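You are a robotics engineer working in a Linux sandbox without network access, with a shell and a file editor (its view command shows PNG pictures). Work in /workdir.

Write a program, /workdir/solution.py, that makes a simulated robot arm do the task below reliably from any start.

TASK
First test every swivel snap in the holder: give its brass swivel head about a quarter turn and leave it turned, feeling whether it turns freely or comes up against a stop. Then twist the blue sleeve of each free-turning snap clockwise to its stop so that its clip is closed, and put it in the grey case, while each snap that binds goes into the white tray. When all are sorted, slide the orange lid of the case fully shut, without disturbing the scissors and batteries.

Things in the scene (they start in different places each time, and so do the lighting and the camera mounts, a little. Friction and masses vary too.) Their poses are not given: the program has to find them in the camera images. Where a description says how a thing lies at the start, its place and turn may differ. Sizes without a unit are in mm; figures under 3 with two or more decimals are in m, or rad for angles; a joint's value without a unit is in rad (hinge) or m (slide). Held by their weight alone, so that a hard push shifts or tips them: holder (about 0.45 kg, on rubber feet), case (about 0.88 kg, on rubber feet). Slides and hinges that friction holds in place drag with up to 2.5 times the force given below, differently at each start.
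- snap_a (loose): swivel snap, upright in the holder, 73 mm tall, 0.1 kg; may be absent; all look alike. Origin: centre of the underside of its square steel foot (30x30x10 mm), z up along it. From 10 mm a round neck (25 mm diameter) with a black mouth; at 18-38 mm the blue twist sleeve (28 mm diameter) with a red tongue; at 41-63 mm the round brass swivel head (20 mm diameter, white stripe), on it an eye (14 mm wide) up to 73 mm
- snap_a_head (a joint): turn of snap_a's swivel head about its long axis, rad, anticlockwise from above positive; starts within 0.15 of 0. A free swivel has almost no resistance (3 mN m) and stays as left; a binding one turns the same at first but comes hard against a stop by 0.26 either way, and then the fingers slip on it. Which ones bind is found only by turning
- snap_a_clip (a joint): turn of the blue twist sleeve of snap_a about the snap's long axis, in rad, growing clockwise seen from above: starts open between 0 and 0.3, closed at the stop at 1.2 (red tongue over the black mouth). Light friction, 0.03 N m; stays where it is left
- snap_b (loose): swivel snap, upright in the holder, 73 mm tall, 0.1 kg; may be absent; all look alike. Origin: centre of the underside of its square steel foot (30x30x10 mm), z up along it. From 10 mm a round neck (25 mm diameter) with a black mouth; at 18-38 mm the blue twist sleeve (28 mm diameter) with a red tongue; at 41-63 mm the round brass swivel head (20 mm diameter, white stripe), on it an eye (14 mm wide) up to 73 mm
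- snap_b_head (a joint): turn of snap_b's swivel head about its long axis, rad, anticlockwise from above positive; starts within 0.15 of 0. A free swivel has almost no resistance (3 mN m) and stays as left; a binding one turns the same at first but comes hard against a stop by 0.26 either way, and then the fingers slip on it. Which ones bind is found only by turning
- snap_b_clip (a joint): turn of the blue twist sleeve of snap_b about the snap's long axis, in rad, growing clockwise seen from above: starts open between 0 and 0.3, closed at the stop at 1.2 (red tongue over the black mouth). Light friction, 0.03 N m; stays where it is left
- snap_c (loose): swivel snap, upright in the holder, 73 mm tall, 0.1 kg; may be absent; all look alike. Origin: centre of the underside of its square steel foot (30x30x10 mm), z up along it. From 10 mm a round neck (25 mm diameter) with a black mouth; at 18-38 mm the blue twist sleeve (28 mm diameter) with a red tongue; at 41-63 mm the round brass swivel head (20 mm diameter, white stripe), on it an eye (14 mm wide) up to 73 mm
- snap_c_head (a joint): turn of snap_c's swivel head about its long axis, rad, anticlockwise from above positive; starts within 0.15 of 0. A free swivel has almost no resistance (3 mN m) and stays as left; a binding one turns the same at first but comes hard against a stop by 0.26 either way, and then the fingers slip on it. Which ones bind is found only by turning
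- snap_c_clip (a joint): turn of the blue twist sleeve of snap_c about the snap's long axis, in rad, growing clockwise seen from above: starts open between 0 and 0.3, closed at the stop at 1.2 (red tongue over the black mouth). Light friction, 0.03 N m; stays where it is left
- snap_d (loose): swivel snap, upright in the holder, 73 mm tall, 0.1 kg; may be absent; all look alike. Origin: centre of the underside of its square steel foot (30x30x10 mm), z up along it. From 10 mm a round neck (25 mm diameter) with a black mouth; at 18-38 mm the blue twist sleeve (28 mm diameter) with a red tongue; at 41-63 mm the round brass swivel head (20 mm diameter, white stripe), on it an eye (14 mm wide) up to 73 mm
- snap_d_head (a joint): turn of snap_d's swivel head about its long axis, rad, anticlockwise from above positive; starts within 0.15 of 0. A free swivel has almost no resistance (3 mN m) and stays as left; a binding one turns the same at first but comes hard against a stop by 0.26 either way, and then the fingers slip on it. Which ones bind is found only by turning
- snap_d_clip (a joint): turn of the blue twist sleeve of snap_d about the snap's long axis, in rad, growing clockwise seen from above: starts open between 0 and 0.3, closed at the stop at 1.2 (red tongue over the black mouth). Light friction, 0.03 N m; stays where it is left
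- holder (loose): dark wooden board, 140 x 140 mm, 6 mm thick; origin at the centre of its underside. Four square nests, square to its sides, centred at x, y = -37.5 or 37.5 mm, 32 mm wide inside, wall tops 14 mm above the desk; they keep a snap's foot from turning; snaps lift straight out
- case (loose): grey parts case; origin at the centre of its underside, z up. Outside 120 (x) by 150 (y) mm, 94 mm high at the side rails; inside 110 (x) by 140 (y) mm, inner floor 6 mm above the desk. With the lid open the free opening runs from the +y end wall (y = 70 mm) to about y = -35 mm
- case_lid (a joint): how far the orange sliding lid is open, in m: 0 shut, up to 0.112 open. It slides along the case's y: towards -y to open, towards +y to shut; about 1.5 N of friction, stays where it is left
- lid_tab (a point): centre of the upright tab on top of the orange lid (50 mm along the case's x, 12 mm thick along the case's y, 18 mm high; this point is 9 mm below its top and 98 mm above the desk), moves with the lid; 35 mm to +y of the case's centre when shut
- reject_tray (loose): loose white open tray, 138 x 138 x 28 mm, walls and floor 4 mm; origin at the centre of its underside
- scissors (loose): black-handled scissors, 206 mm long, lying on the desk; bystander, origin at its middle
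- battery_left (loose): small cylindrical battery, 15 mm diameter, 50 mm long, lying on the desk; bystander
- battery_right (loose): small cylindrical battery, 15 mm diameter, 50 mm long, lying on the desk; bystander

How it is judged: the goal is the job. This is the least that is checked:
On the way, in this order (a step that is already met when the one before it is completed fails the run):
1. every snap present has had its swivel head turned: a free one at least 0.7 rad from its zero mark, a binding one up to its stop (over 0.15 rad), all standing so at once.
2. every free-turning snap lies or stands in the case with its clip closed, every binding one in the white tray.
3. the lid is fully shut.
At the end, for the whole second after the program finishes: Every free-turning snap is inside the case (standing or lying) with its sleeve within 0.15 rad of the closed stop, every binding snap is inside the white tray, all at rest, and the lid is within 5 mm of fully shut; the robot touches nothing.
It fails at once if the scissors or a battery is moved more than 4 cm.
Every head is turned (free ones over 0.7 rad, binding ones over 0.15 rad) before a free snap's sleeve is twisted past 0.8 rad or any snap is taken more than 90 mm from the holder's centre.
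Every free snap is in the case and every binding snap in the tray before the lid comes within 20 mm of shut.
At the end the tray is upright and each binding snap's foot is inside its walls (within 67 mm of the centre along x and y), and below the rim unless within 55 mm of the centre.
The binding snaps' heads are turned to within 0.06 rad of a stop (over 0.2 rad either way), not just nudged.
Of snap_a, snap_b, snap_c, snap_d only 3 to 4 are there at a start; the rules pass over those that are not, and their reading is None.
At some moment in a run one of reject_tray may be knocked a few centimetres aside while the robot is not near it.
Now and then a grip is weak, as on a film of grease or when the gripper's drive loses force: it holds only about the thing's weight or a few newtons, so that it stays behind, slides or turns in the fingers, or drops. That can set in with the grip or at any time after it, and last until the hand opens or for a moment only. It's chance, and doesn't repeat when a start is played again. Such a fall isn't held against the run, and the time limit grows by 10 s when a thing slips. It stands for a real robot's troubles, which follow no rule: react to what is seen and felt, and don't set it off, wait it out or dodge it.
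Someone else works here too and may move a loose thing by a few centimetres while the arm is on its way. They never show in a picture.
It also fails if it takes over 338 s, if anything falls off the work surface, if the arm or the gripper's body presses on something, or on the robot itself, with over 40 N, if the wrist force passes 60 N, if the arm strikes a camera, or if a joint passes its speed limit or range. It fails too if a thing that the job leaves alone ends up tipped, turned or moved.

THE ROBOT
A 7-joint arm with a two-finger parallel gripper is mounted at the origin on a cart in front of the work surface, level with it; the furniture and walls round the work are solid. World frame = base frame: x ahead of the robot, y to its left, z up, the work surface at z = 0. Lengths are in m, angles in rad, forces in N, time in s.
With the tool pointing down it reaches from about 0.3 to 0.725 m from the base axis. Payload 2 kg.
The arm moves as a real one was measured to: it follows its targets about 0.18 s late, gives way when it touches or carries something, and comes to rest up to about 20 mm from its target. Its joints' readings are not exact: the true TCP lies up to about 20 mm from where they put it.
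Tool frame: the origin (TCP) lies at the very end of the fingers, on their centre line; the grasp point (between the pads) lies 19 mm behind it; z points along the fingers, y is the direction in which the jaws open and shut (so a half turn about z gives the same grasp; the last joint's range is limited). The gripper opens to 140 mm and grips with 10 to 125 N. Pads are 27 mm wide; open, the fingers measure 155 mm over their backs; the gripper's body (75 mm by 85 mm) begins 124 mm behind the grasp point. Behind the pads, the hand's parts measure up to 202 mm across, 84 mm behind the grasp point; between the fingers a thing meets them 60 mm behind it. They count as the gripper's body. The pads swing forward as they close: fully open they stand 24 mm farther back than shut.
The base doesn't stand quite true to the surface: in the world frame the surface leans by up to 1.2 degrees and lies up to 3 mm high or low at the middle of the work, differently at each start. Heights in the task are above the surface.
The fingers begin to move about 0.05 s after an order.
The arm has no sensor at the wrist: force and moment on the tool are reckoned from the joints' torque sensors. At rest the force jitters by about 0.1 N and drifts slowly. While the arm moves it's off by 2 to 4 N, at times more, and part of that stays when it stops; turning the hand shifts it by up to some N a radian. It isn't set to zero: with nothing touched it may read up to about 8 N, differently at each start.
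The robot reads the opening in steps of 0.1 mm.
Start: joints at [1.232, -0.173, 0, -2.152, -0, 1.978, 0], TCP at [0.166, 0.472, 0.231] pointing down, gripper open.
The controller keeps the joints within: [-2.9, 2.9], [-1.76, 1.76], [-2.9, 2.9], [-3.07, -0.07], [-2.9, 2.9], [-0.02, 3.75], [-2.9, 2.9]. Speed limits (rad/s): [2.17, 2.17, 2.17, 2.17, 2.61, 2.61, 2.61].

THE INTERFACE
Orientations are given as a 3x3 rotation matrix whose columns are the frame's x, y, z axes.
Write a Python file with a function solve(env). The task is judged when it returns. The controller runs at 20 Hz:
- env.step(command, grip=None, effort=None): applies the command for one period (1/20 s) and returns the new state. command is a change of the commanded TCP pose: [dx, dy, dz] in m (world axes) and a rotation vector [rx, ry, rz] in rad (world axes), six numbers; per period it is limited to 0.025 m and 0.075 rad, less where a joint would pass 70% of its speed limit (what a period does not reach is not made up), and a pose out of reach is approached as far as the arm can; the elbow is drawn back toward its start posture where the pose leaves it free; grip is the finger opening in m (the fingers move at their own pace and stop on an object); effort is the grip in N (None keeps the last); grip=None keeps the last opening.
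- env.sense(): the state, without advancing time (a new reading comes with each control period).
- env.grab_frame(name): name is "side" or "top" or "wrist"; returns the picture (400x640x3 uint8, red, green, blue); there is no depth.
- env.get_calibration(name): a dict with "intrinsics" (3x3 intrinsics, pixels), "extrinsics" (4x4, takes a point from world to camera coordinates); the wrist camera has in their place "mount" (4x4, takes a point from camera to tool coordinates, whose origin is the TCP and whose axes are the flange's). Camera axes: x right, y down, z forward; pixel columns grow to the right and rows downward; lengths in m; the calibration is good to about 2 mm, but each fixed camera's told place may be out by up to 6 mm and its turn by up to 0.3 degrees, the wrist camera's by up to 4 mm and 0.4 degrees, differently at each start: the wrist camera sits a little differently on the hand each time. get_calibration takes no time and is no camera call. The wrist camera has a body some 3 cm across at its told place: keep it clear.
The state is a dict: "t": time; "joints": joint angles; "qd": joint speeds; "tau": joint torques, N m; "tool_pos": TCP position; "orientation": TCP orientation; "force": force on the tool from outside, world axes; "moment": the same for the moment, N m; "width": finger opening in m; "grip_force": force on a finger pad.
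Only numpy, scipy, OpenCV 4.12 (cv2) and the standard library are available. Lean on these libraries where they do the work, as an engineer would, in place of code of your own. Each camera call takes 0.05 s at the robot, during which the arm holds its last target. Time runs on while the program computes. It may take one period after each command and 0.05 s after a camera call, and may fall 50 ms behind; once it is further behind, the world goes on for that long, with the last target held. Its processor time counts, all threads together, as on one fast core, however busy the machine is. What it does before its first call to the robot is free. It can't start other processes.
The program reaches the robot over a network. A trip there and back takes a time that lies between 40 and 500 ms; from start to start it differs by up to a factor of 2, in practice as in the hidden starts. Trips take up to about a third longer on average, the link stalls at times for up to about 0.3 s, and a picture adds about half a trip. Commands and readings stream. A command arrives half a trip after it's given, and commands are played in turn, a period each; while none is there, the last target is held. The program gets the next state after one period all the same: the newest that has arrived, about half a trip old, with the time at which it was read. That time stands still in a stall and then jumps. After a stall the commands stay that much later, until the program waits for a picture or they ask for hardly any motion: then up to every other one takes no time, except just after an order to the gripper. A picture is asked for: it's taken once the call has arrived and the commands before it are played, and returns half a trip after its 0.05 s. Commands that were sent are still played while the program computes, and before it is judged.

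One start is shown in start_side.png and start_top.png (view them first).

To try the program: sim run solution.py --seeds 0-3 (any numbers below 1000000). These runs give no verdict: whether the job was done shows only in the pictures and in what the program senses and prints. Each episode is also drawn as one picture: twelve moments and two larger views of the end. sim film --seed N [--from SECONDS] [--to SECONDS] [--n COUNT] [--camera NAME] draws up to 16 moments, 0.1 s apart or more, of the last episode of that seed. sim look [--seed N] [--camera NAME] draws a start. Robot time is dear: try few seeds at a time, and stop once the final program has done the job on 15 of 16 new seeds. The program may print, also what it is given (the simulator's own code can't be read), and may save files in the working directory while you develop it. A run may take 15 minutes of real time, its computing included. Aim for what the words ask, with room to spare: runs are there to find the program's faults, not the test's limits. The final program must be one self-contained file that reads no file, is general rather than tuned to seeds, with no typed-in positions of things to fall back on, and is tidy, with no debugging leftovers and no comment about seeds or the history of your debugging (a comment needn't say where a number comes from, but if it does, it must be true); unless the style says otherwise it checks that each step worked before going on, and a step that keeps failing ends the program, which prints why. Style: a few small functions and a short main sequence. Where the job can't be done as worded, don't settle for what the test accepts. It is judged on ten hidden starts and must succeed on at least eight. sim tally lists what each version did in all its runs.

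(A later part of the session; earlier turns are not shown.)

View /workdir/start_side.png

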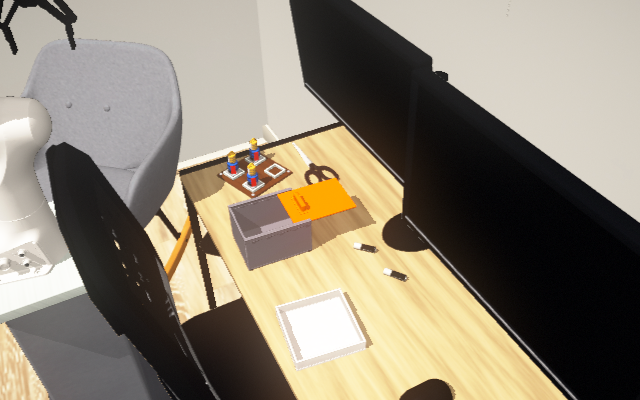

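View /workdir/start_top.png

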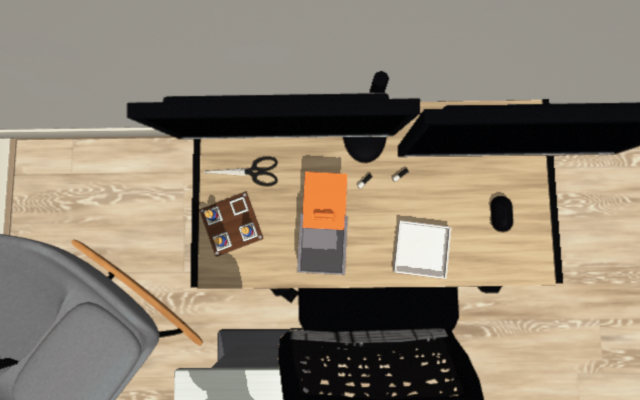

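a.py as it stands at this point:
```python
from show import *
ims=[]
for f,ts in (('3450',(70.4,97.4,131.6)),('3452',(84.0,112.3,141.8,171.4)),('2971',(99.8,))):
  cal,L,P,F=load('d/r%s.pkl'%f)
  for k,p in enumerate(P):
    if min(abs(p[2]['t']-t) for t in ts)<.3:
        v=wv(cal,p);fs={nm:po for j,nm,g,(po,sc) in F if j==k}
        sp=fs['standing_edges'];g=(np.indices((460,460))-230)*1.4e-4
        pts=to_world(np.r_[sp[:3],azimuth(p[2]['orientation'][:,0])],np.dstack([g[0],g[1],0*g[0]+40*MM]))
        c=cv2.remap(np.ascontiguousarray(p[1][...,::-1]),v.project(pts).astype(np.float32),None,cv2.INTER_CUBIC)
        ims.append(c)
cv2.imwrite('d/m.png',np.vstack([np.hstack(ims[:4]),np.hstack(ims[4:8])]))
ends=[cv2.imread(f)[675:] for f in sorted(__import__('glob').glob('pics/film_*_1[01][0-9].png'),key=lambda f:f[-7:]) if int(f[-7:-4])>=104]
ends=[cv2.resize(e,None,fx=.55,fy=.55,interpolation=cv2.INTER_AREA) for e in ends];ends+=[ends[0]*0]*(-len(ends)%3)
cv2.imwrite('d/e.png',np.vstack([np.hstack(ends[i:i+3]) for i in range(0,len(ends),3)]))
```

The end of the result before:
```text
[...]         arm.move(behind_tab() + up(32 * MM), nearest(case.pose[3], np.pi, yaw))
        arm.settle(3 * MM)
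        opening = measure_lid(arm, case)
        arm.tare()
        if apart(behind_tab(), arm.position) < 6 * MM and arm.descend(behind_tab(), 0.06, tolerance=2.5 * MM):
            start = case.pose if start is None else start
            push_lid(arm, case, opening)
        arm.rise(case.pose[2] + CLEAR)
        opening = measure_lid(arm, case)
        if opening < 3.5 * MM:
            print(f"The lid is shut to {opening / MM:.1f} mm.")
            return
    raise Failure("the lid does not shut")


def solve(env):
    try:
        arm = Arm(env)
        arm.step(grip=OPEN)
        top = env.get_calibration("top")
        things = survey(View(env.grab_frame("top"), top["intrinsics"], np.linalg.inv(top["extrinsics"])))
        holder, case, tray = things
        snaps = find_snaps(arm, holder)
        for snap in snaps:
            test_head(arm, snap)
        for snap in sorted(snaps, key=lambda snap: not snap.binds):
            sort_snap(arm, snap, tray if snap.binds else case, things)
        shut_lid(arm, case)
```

```bash
cd /workdir; sim film --seed 111 --from 0 --to 150 --n 8 --camera top; sim film --seed 112 --from 0 --to 187 --n 8 --camera top; sim film --seed 114 --from 0 --to 189 --n 8 --camera top; ls -t pics | head -4
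```

```text
picture: /workdir/pics/part_1_111.png
picture: /workdir/pics/part_2_112.png
picture: /workdir/pics/part_3_114.png
part_3_114.png
part_2_112.png
part_1_111.png
film_54_114.png
```

View /workdir/pics/part_1_111.png

View /workdir/pics/part_2_112.png

View /workdir/pics/part_3_114.png

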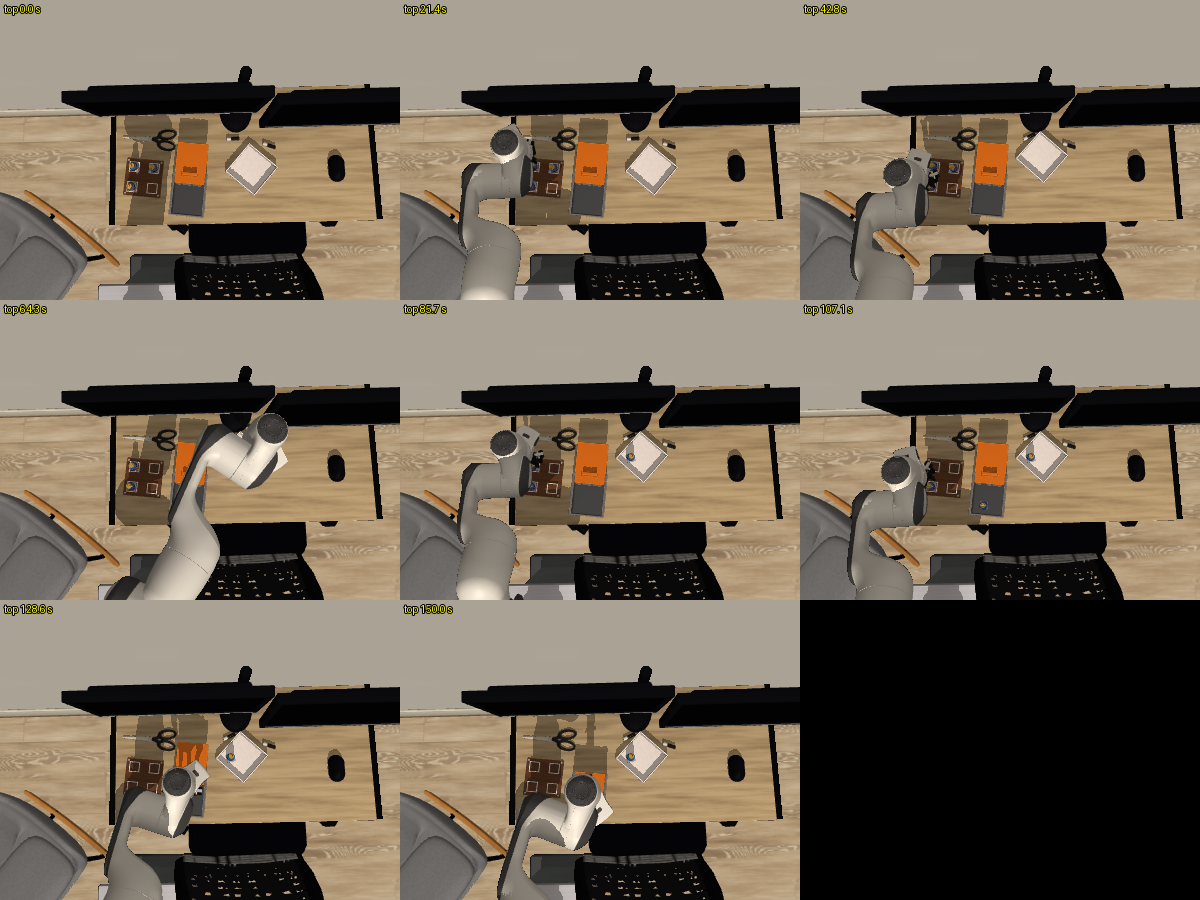

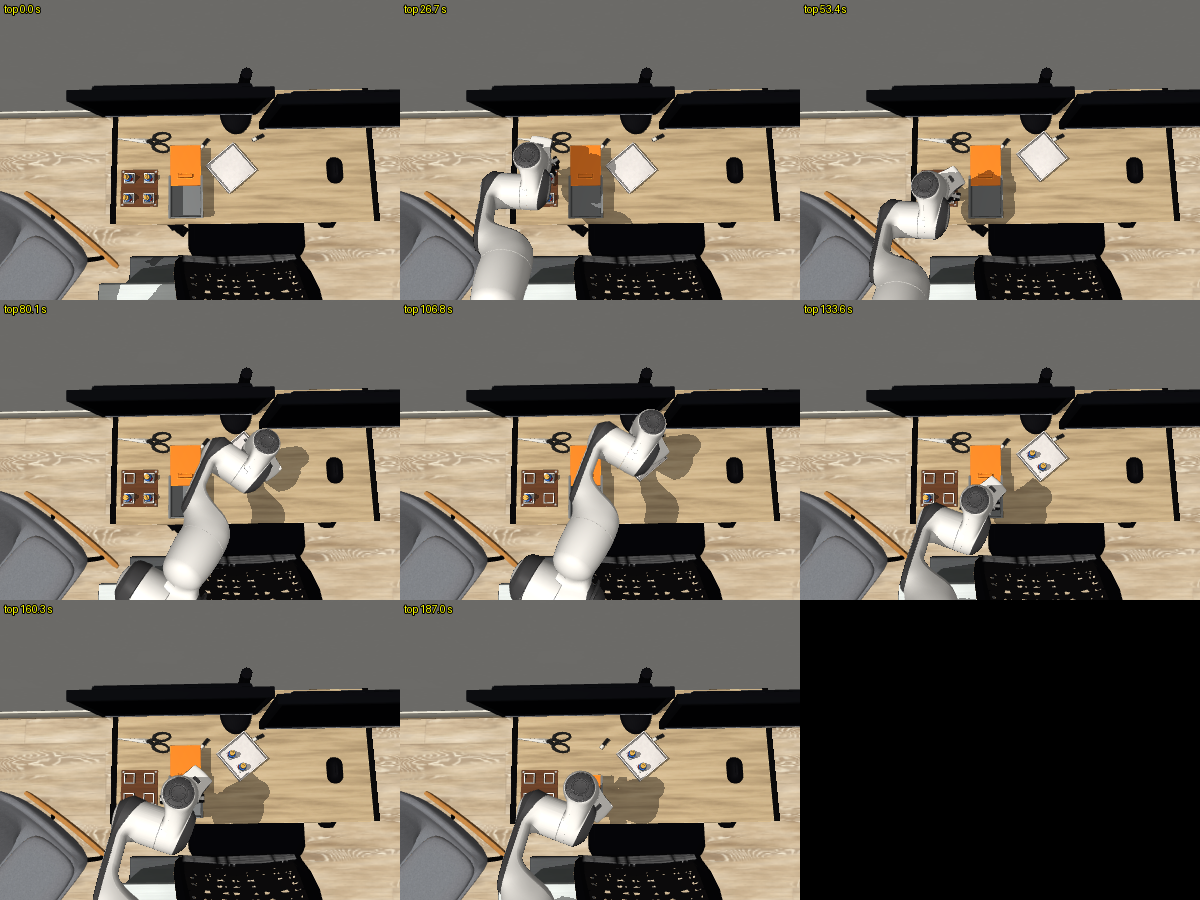

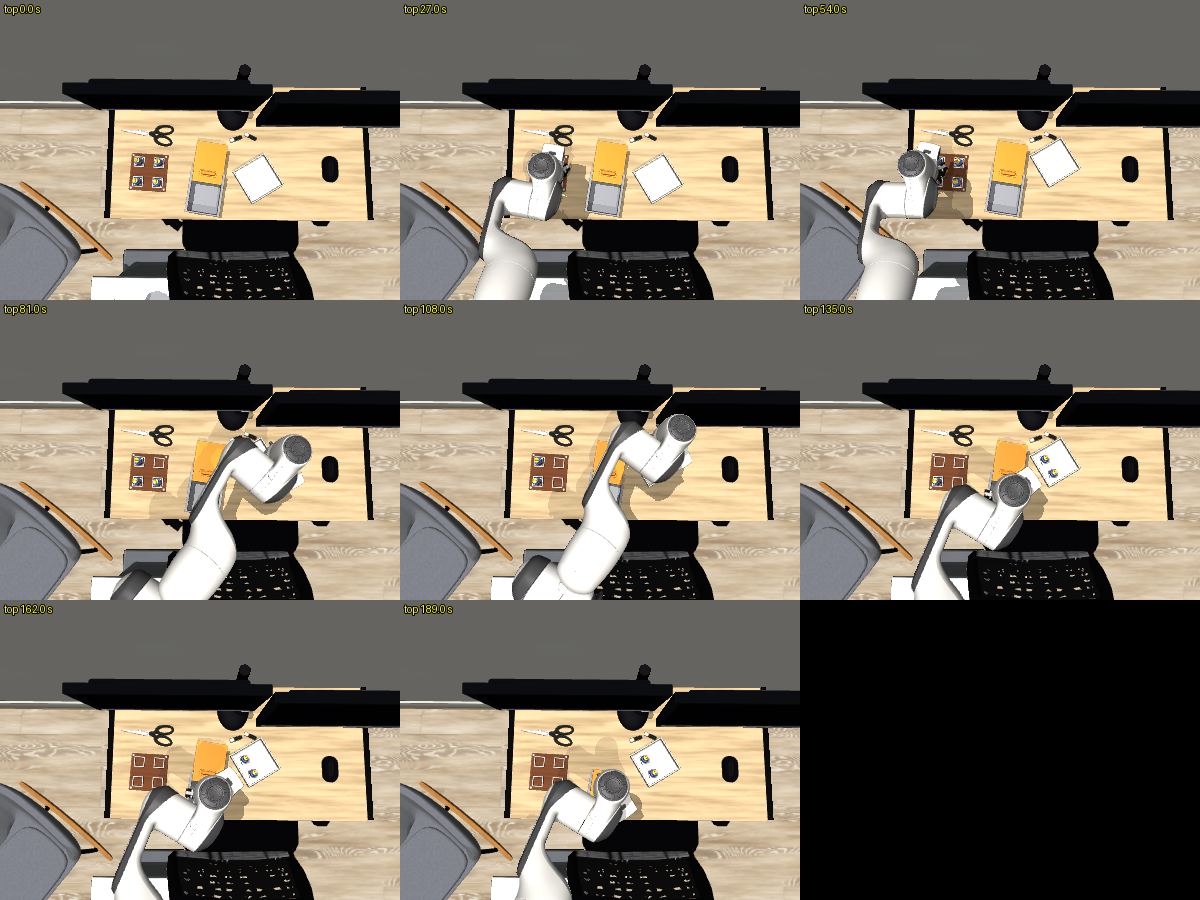

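```bash
cd /workdir; mkdir -p d/st; for s in 102 104 105 106 107 108 109 110 111 112 113 114; do f=$(sim look --seed $s --camera top | grep -o '/workdir[^ ]*png' | head -1); cp $f d/st/$s.png; done; sim film --seed 111 --from 22.5 --to 24 --n 4 --camera top; cat > a.py <<'E'
import cv2,numpy as np,glob,os
o=[]
for f in sorted(glob.glob('d/st/*.png')):
    s=f[-7:-4];a=cv2.imread(f);e=cv2.imread(max(glob.glob('pics/film_*_%s.png'%s),key=os.path.getmtime))[675:,600:]
    a=cv2.resize(a,(600,450)) if abs(a.shape[1]/a.shape[0]-4/3)<.01 else cv2.resize(a[:,53:587],(600,450))
    g=lambda x:cv2.cvtColor(x,cv2.COLOR_BGR2GRAY)
    m=cv2.resize(np.dstack([g(e),g(e),g(a)])[160:350,150:570],None,fx=1.5,fy=1.5);cv2.putText(m,s,(5,20),0,.7,(0,255,255),2);o.append(m)
cv2.imwrite('d/m.png',np.vstack([np.hstack(o[i:i+3]) for i in range(0,12,3)]))
E
python3 a.py
```

View /workdir/d/m.png

```text
picture: /workdir/pics/part_4_111.png
```

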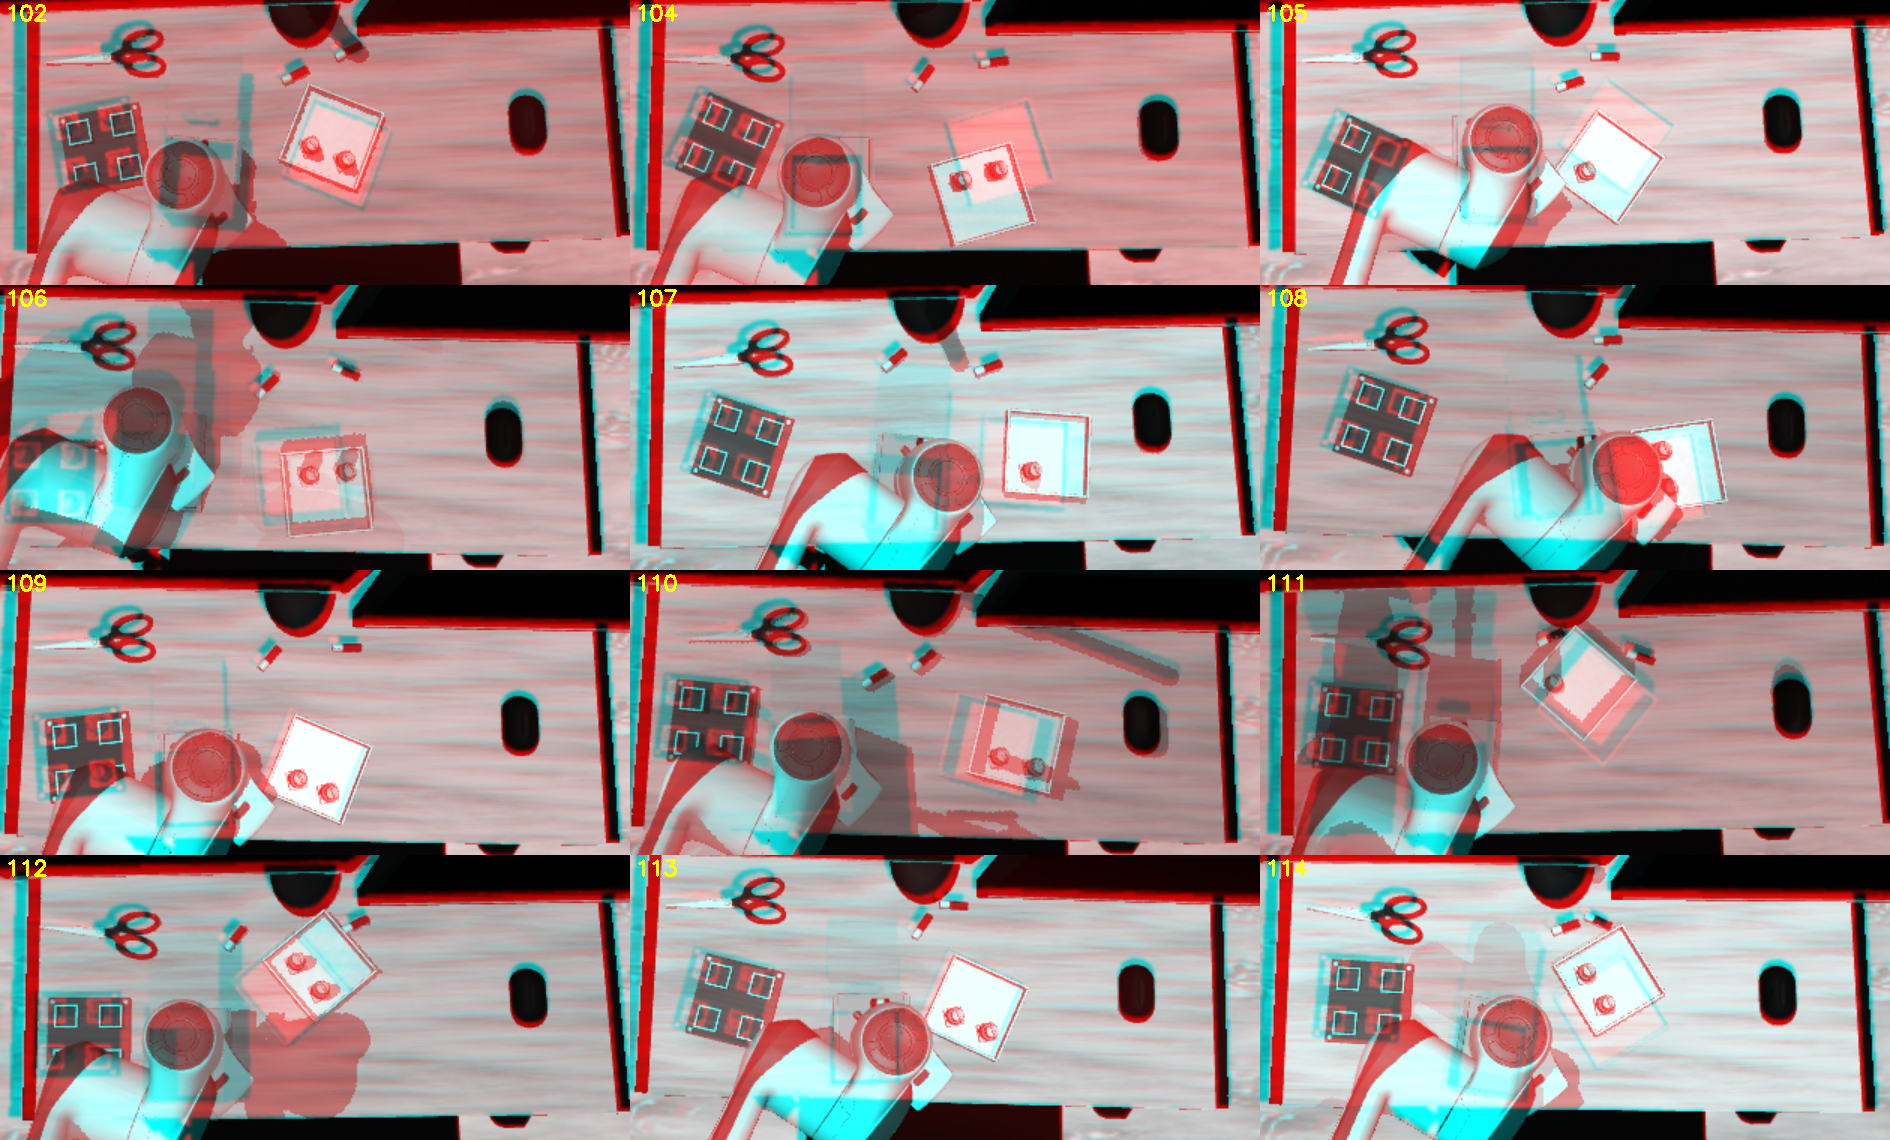

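```bash
cd /workdir; sim film --seed 111 --from 22 --to 25 --n 3 --camera top; sim film --seed 114 --from 47.5 --to 50.5 --n 3 --camera top; python3 - <<'E'
import cv2,numpy as np,glob,os
fs=sorted(glob.glob('pics/part_*'),key=os.path.getmtime)[-2:];rows=[]
for f,g in zip(fs,('pics/part_1_111.png','pics/part_3_114.png')):
    a=cv2.imread(f);w=a.shape[1]//3;print(a.shape)
    t=[cv2.resize(a[:w*3//4,i*w:(i+1)*w],(400,300)) for i in range(3)]+[cv2.imread(g)[600:900,400:800]]
    rows.append(np.hstack([cv2.resize(x[115:205,205:295],None,fx=5,fy=5,interpolation=cv2.INTER_CUBIC) for x in t]))
cv2.imwrite('d/m.png',np.vstack(rows))
E
```

View /workdir/d/m.png

```text
picture: /workdir/pics/part_5_111.png
picture: /workdir/pics/part_6_114.png
(900, 1200, 3)
(900, 1200, 3)
```

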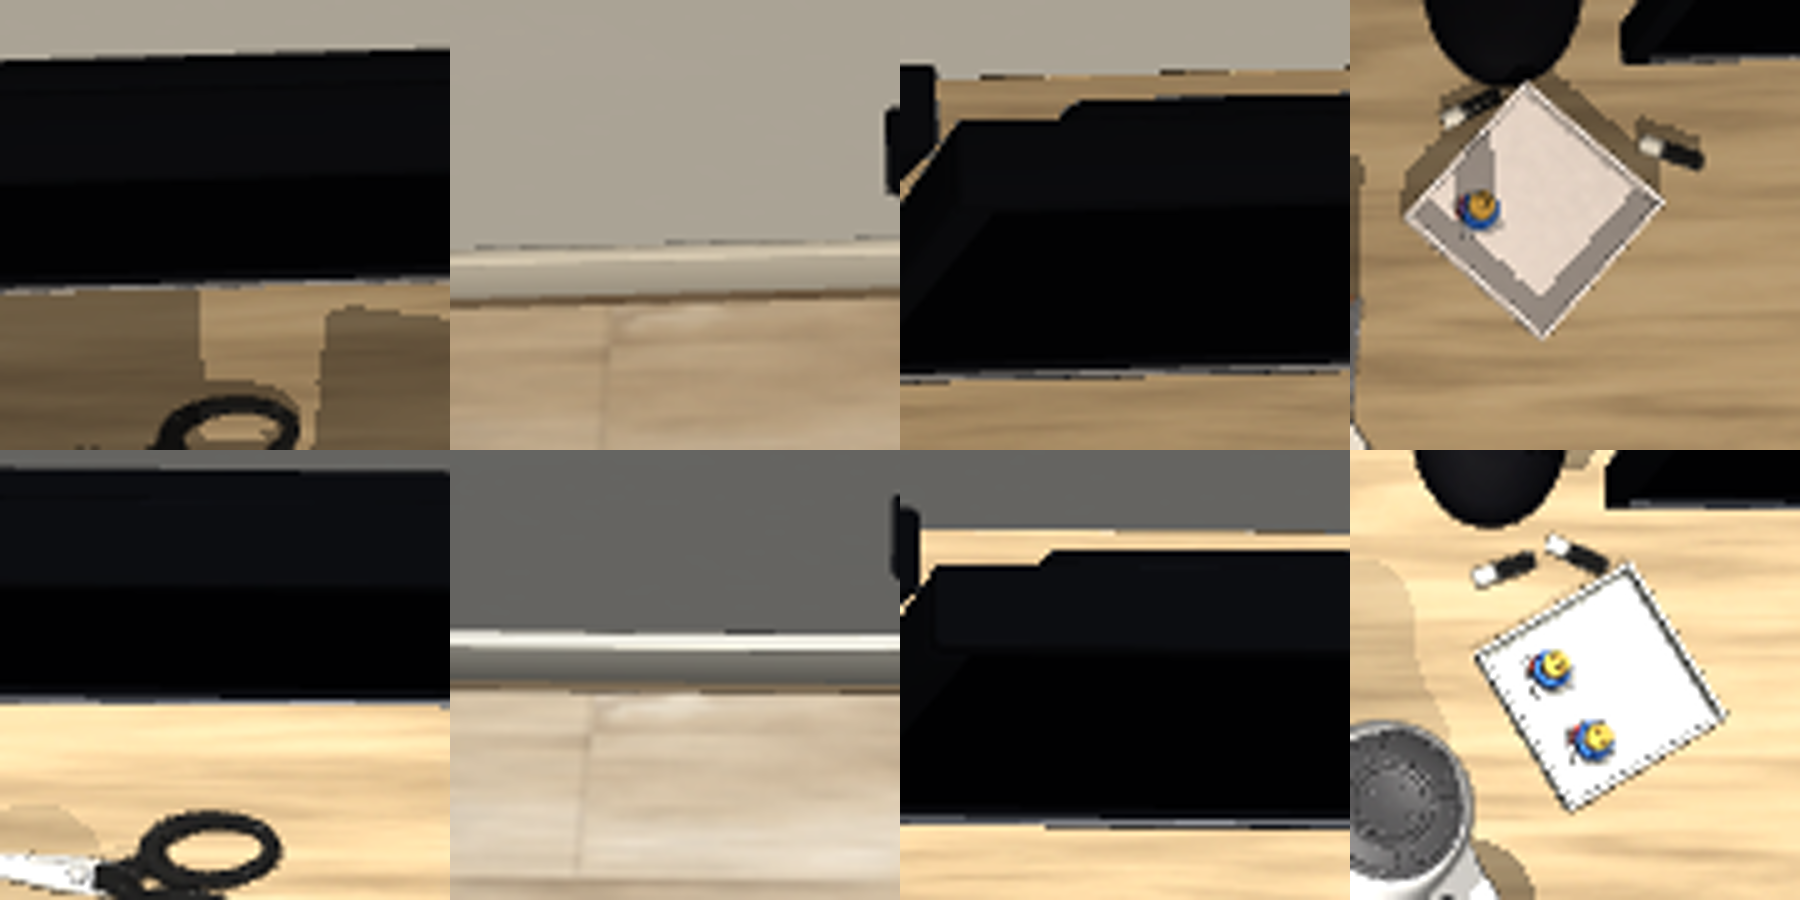

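```bash
cd /workdir; python3 - <<'E'
import cv2,numpy as np
rows=[]
for f,g in (('pics/part_5_111.png','pics/part_1_111.png'),('pics/part_6_114.png','pics/part_3_114.png')):
    a=cv2.imread(f)
    t=[cv2.resize(a[r:r+450,c:c+600],(400,300),interpolation=cv2.INTER_AREA) for r,c in ((0,0),(0,600),(450,0))]+[cv2.imread(g)[600:900,400:800]]
    rows.append(np.hstack([cv2.resize(x[115:205,205:295],None,fx=5,fy=5,interpolation=cv2.INTER_CUBIC) for x in t]))
cv2.imwrite('d/m.png',np.vstack(rows))
E
```

View /workdir/d/m.png

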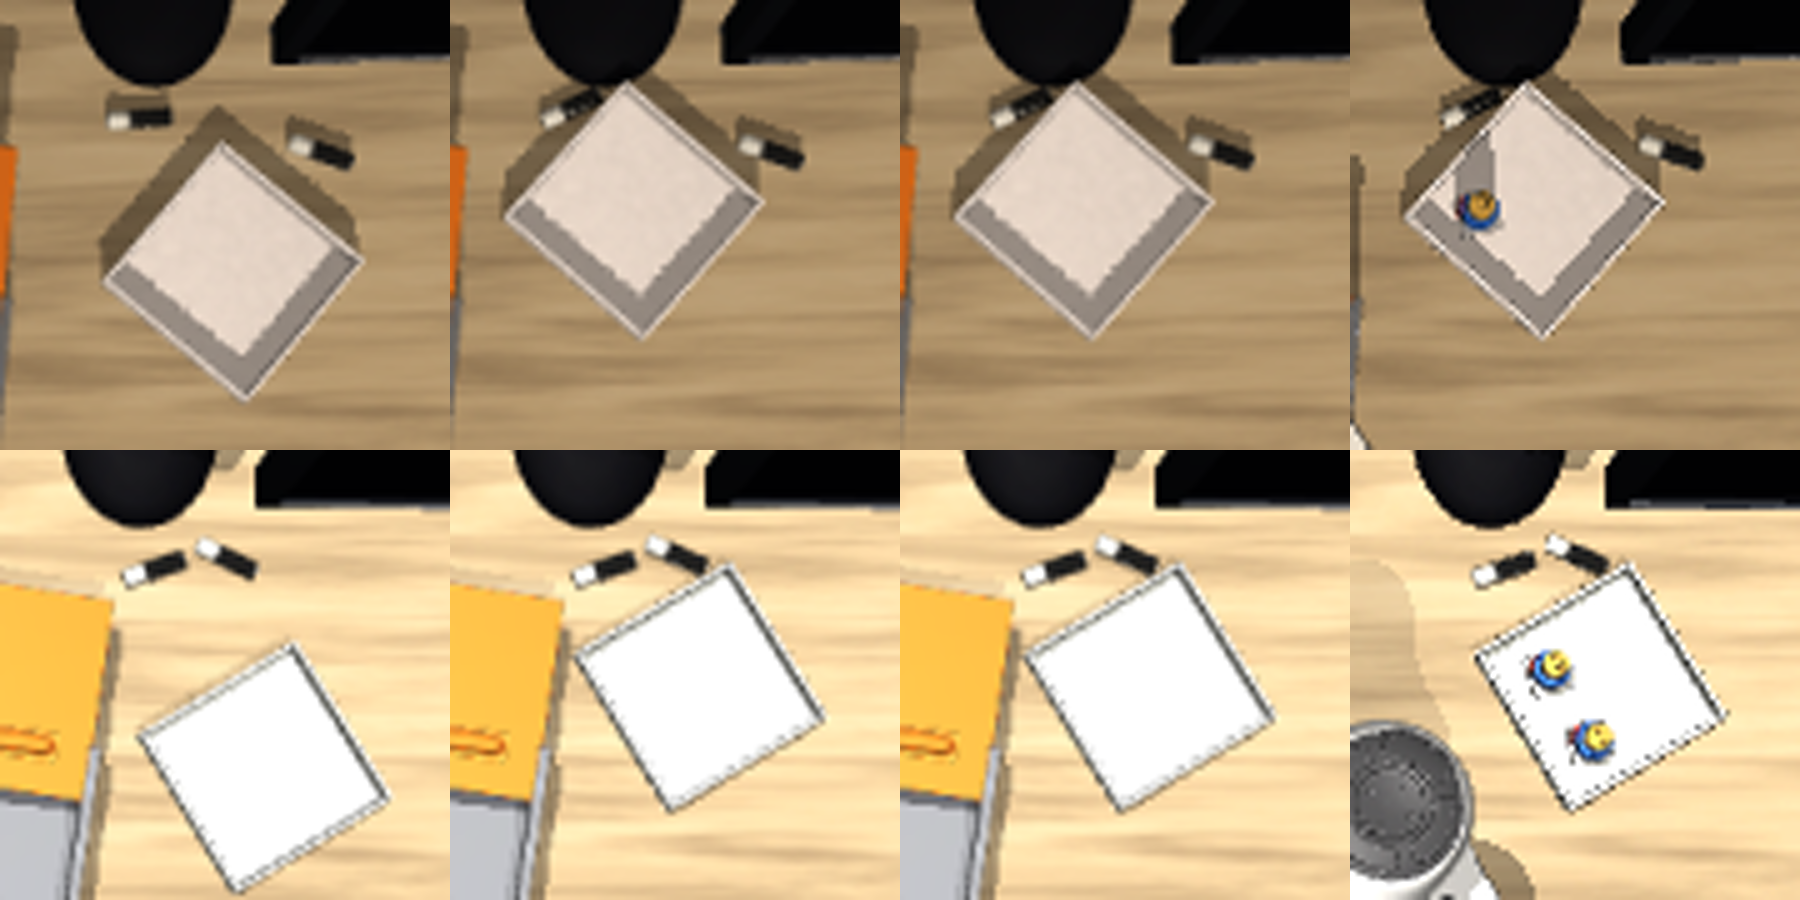

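```bash
cd /workdir; sim run solution.py --seeds 115-119; sim tally | tail -1; python3 - <<'E'
import cv2,numpy as np,glob
ends=[cv2.resize(cv2.imread(glob.glob('pics/film_*_%d.png'%s)[0])[675:],None,fx=.75,fy=.75,interpolation=cv2.INTER_AREA) for s in range(115,120)];ends+=[ends[0]*0]
cv2.imwrite('d/e.png',np.vstack([np.hstack(ends[i:i+2]) for i in range(0,6,2)]))
E
```

View /workdir/d/e.png

```text
seed 115: ran (189.15 s, 3.75 s of it while the program computed)
  peaks (forces smoothed over 0.04 s; joint_speed as a share of its limit): {'wrist_N': 7.35, 'joint_speed': 0.54}; upsets: ['reject_tray knocked at 8.5 s']
  printed:
    A head turned freely to 1.60 rad.
    A head turned freely to 1.55 rad.
    A head binds at 0.35 rad.
    A head binds at 0.37 rad.
    A clip is closed, with its tongue at 0.01 rad.
    A clip is closed, with its tongue at -0.03 rad.
    The lid is shut to 0.8 mm.
    Done: 2 in the case, 2 in the tray.
seed 116: ran (156.5 s, 3.12 s of it while the program computed)
  peaks (forces smoothed over 0.04 s; joint_speed as a share of its limit): {'wrist_N': 7.92, 'joint_speed': 0.58}; upsets: ['reject_tray knocked at 54.9 s']
  printed:
    A head binds at 0.33 rad.
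    A head turned freely to 1.51 rad.
    A head binds at 0.37 rad.
    A clip is closed, with its tongue at -0.03 rad.
    The lid is shut to 0.5 mm.
    Done: 1 in the case, 2 in the tray.
seed 117: ran (157.88 s, 3.32 s of it while the program computed)
  peaks (forces smoothed over 0.04 s; joint_speed as a share of its limit): {'wrist_N': 7.94, 'joint_speed': 0.54}; upsets: ['case was moved 29 mm at 10.9 s', 'reject_tray knocked at 35.5 s']
  printed:
    A head binds at 0.34 rad.
    A head turned freely to 1.51 rad.
    A head binds at 0.33 rad.
    A clip is closed, with its tongue at -0.06 rad.
    The lid is shut to 0.5 mm.
    Done: 1 in the case, 2 in the tray.
seed 118: ran (190.79 s, 3.87 s of it while the program computed)
  peaks (forces smoothed over 0.04 s; joint_speed as a share of its limit): {'wrist_N': 8.87, 'joint_speed': 0.52}; upsets: ['case was moved 15 mm at 12.9 s', 'reject_tray knocked at 51.4 s']
  printed:
    A head turned freely to 1.52 rad.
    A head binds at 0.37 rad.
    A head turned freely to 1.55 rad.
    A head binds at 0.37 rad.
    A clip is closed, with its tongue at -0.07 rad.
    A clip is closed, with its tongue at -0.05 rad.
    The lid is shut to 0.5 mm.
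    Done: 2 in the case, 2 in the tray.
seed 119: ran (152.2 s, 3.48 s of it while the program computed)
  peaks (forces smoothed over 0.04 s; joint_speed as a share of its limit): {'wrist_N': 8.98, 'joint_speed': 0.54}; upsets: ['case was moved 27 mm at 9.3 s', 'reject_tray knocked at 29.0 s']
  printed:
    A head turned freely to 1.56 rad.
    A head turned freely to 1.50 rad.
    A head binds at 0.35 rad.
    A clip is closed, with its tongue at -0.05 rad.
    A clip is closed, with its tongue at -0.05 rad.
    The lid is shut to 0.5 mm.
    Done: 2 in the case, 1 in the tray.
seed 115 drawn, picture: /workdir/pics/film_59_115.png
seed 116 drawn, picture: /workdir/pics/film_59_116.png
seed 117 drawn, picture: /workdir/pics/film_59_117.png
seed 118 drawn, picture: /workdir/pics/film_59_118.png
seed 119 drawn, picture: /workdir/pics/film_59_119.png
5 run
version 15, solution.py as it stands: 17 runs, on seeds 102,104-119; peak wrist force 10 N, highest fall 3 mm, largest shift of a thing to be left alone 24 mm
```

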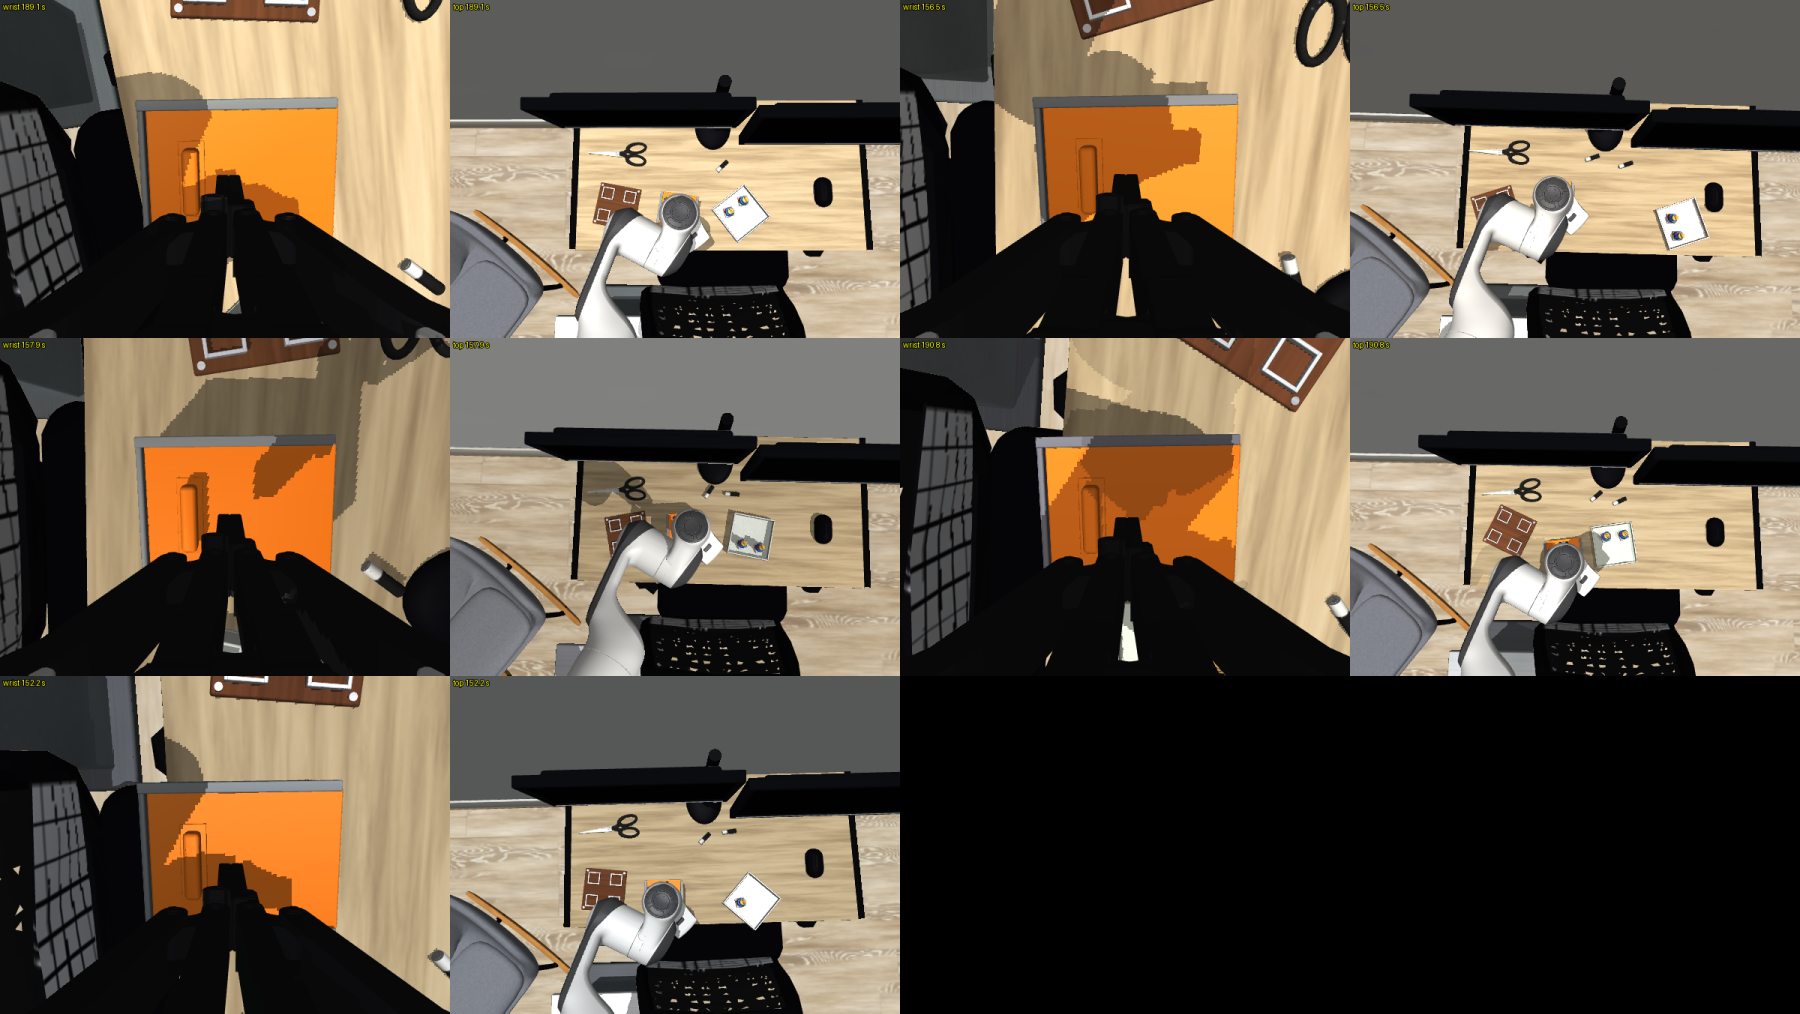

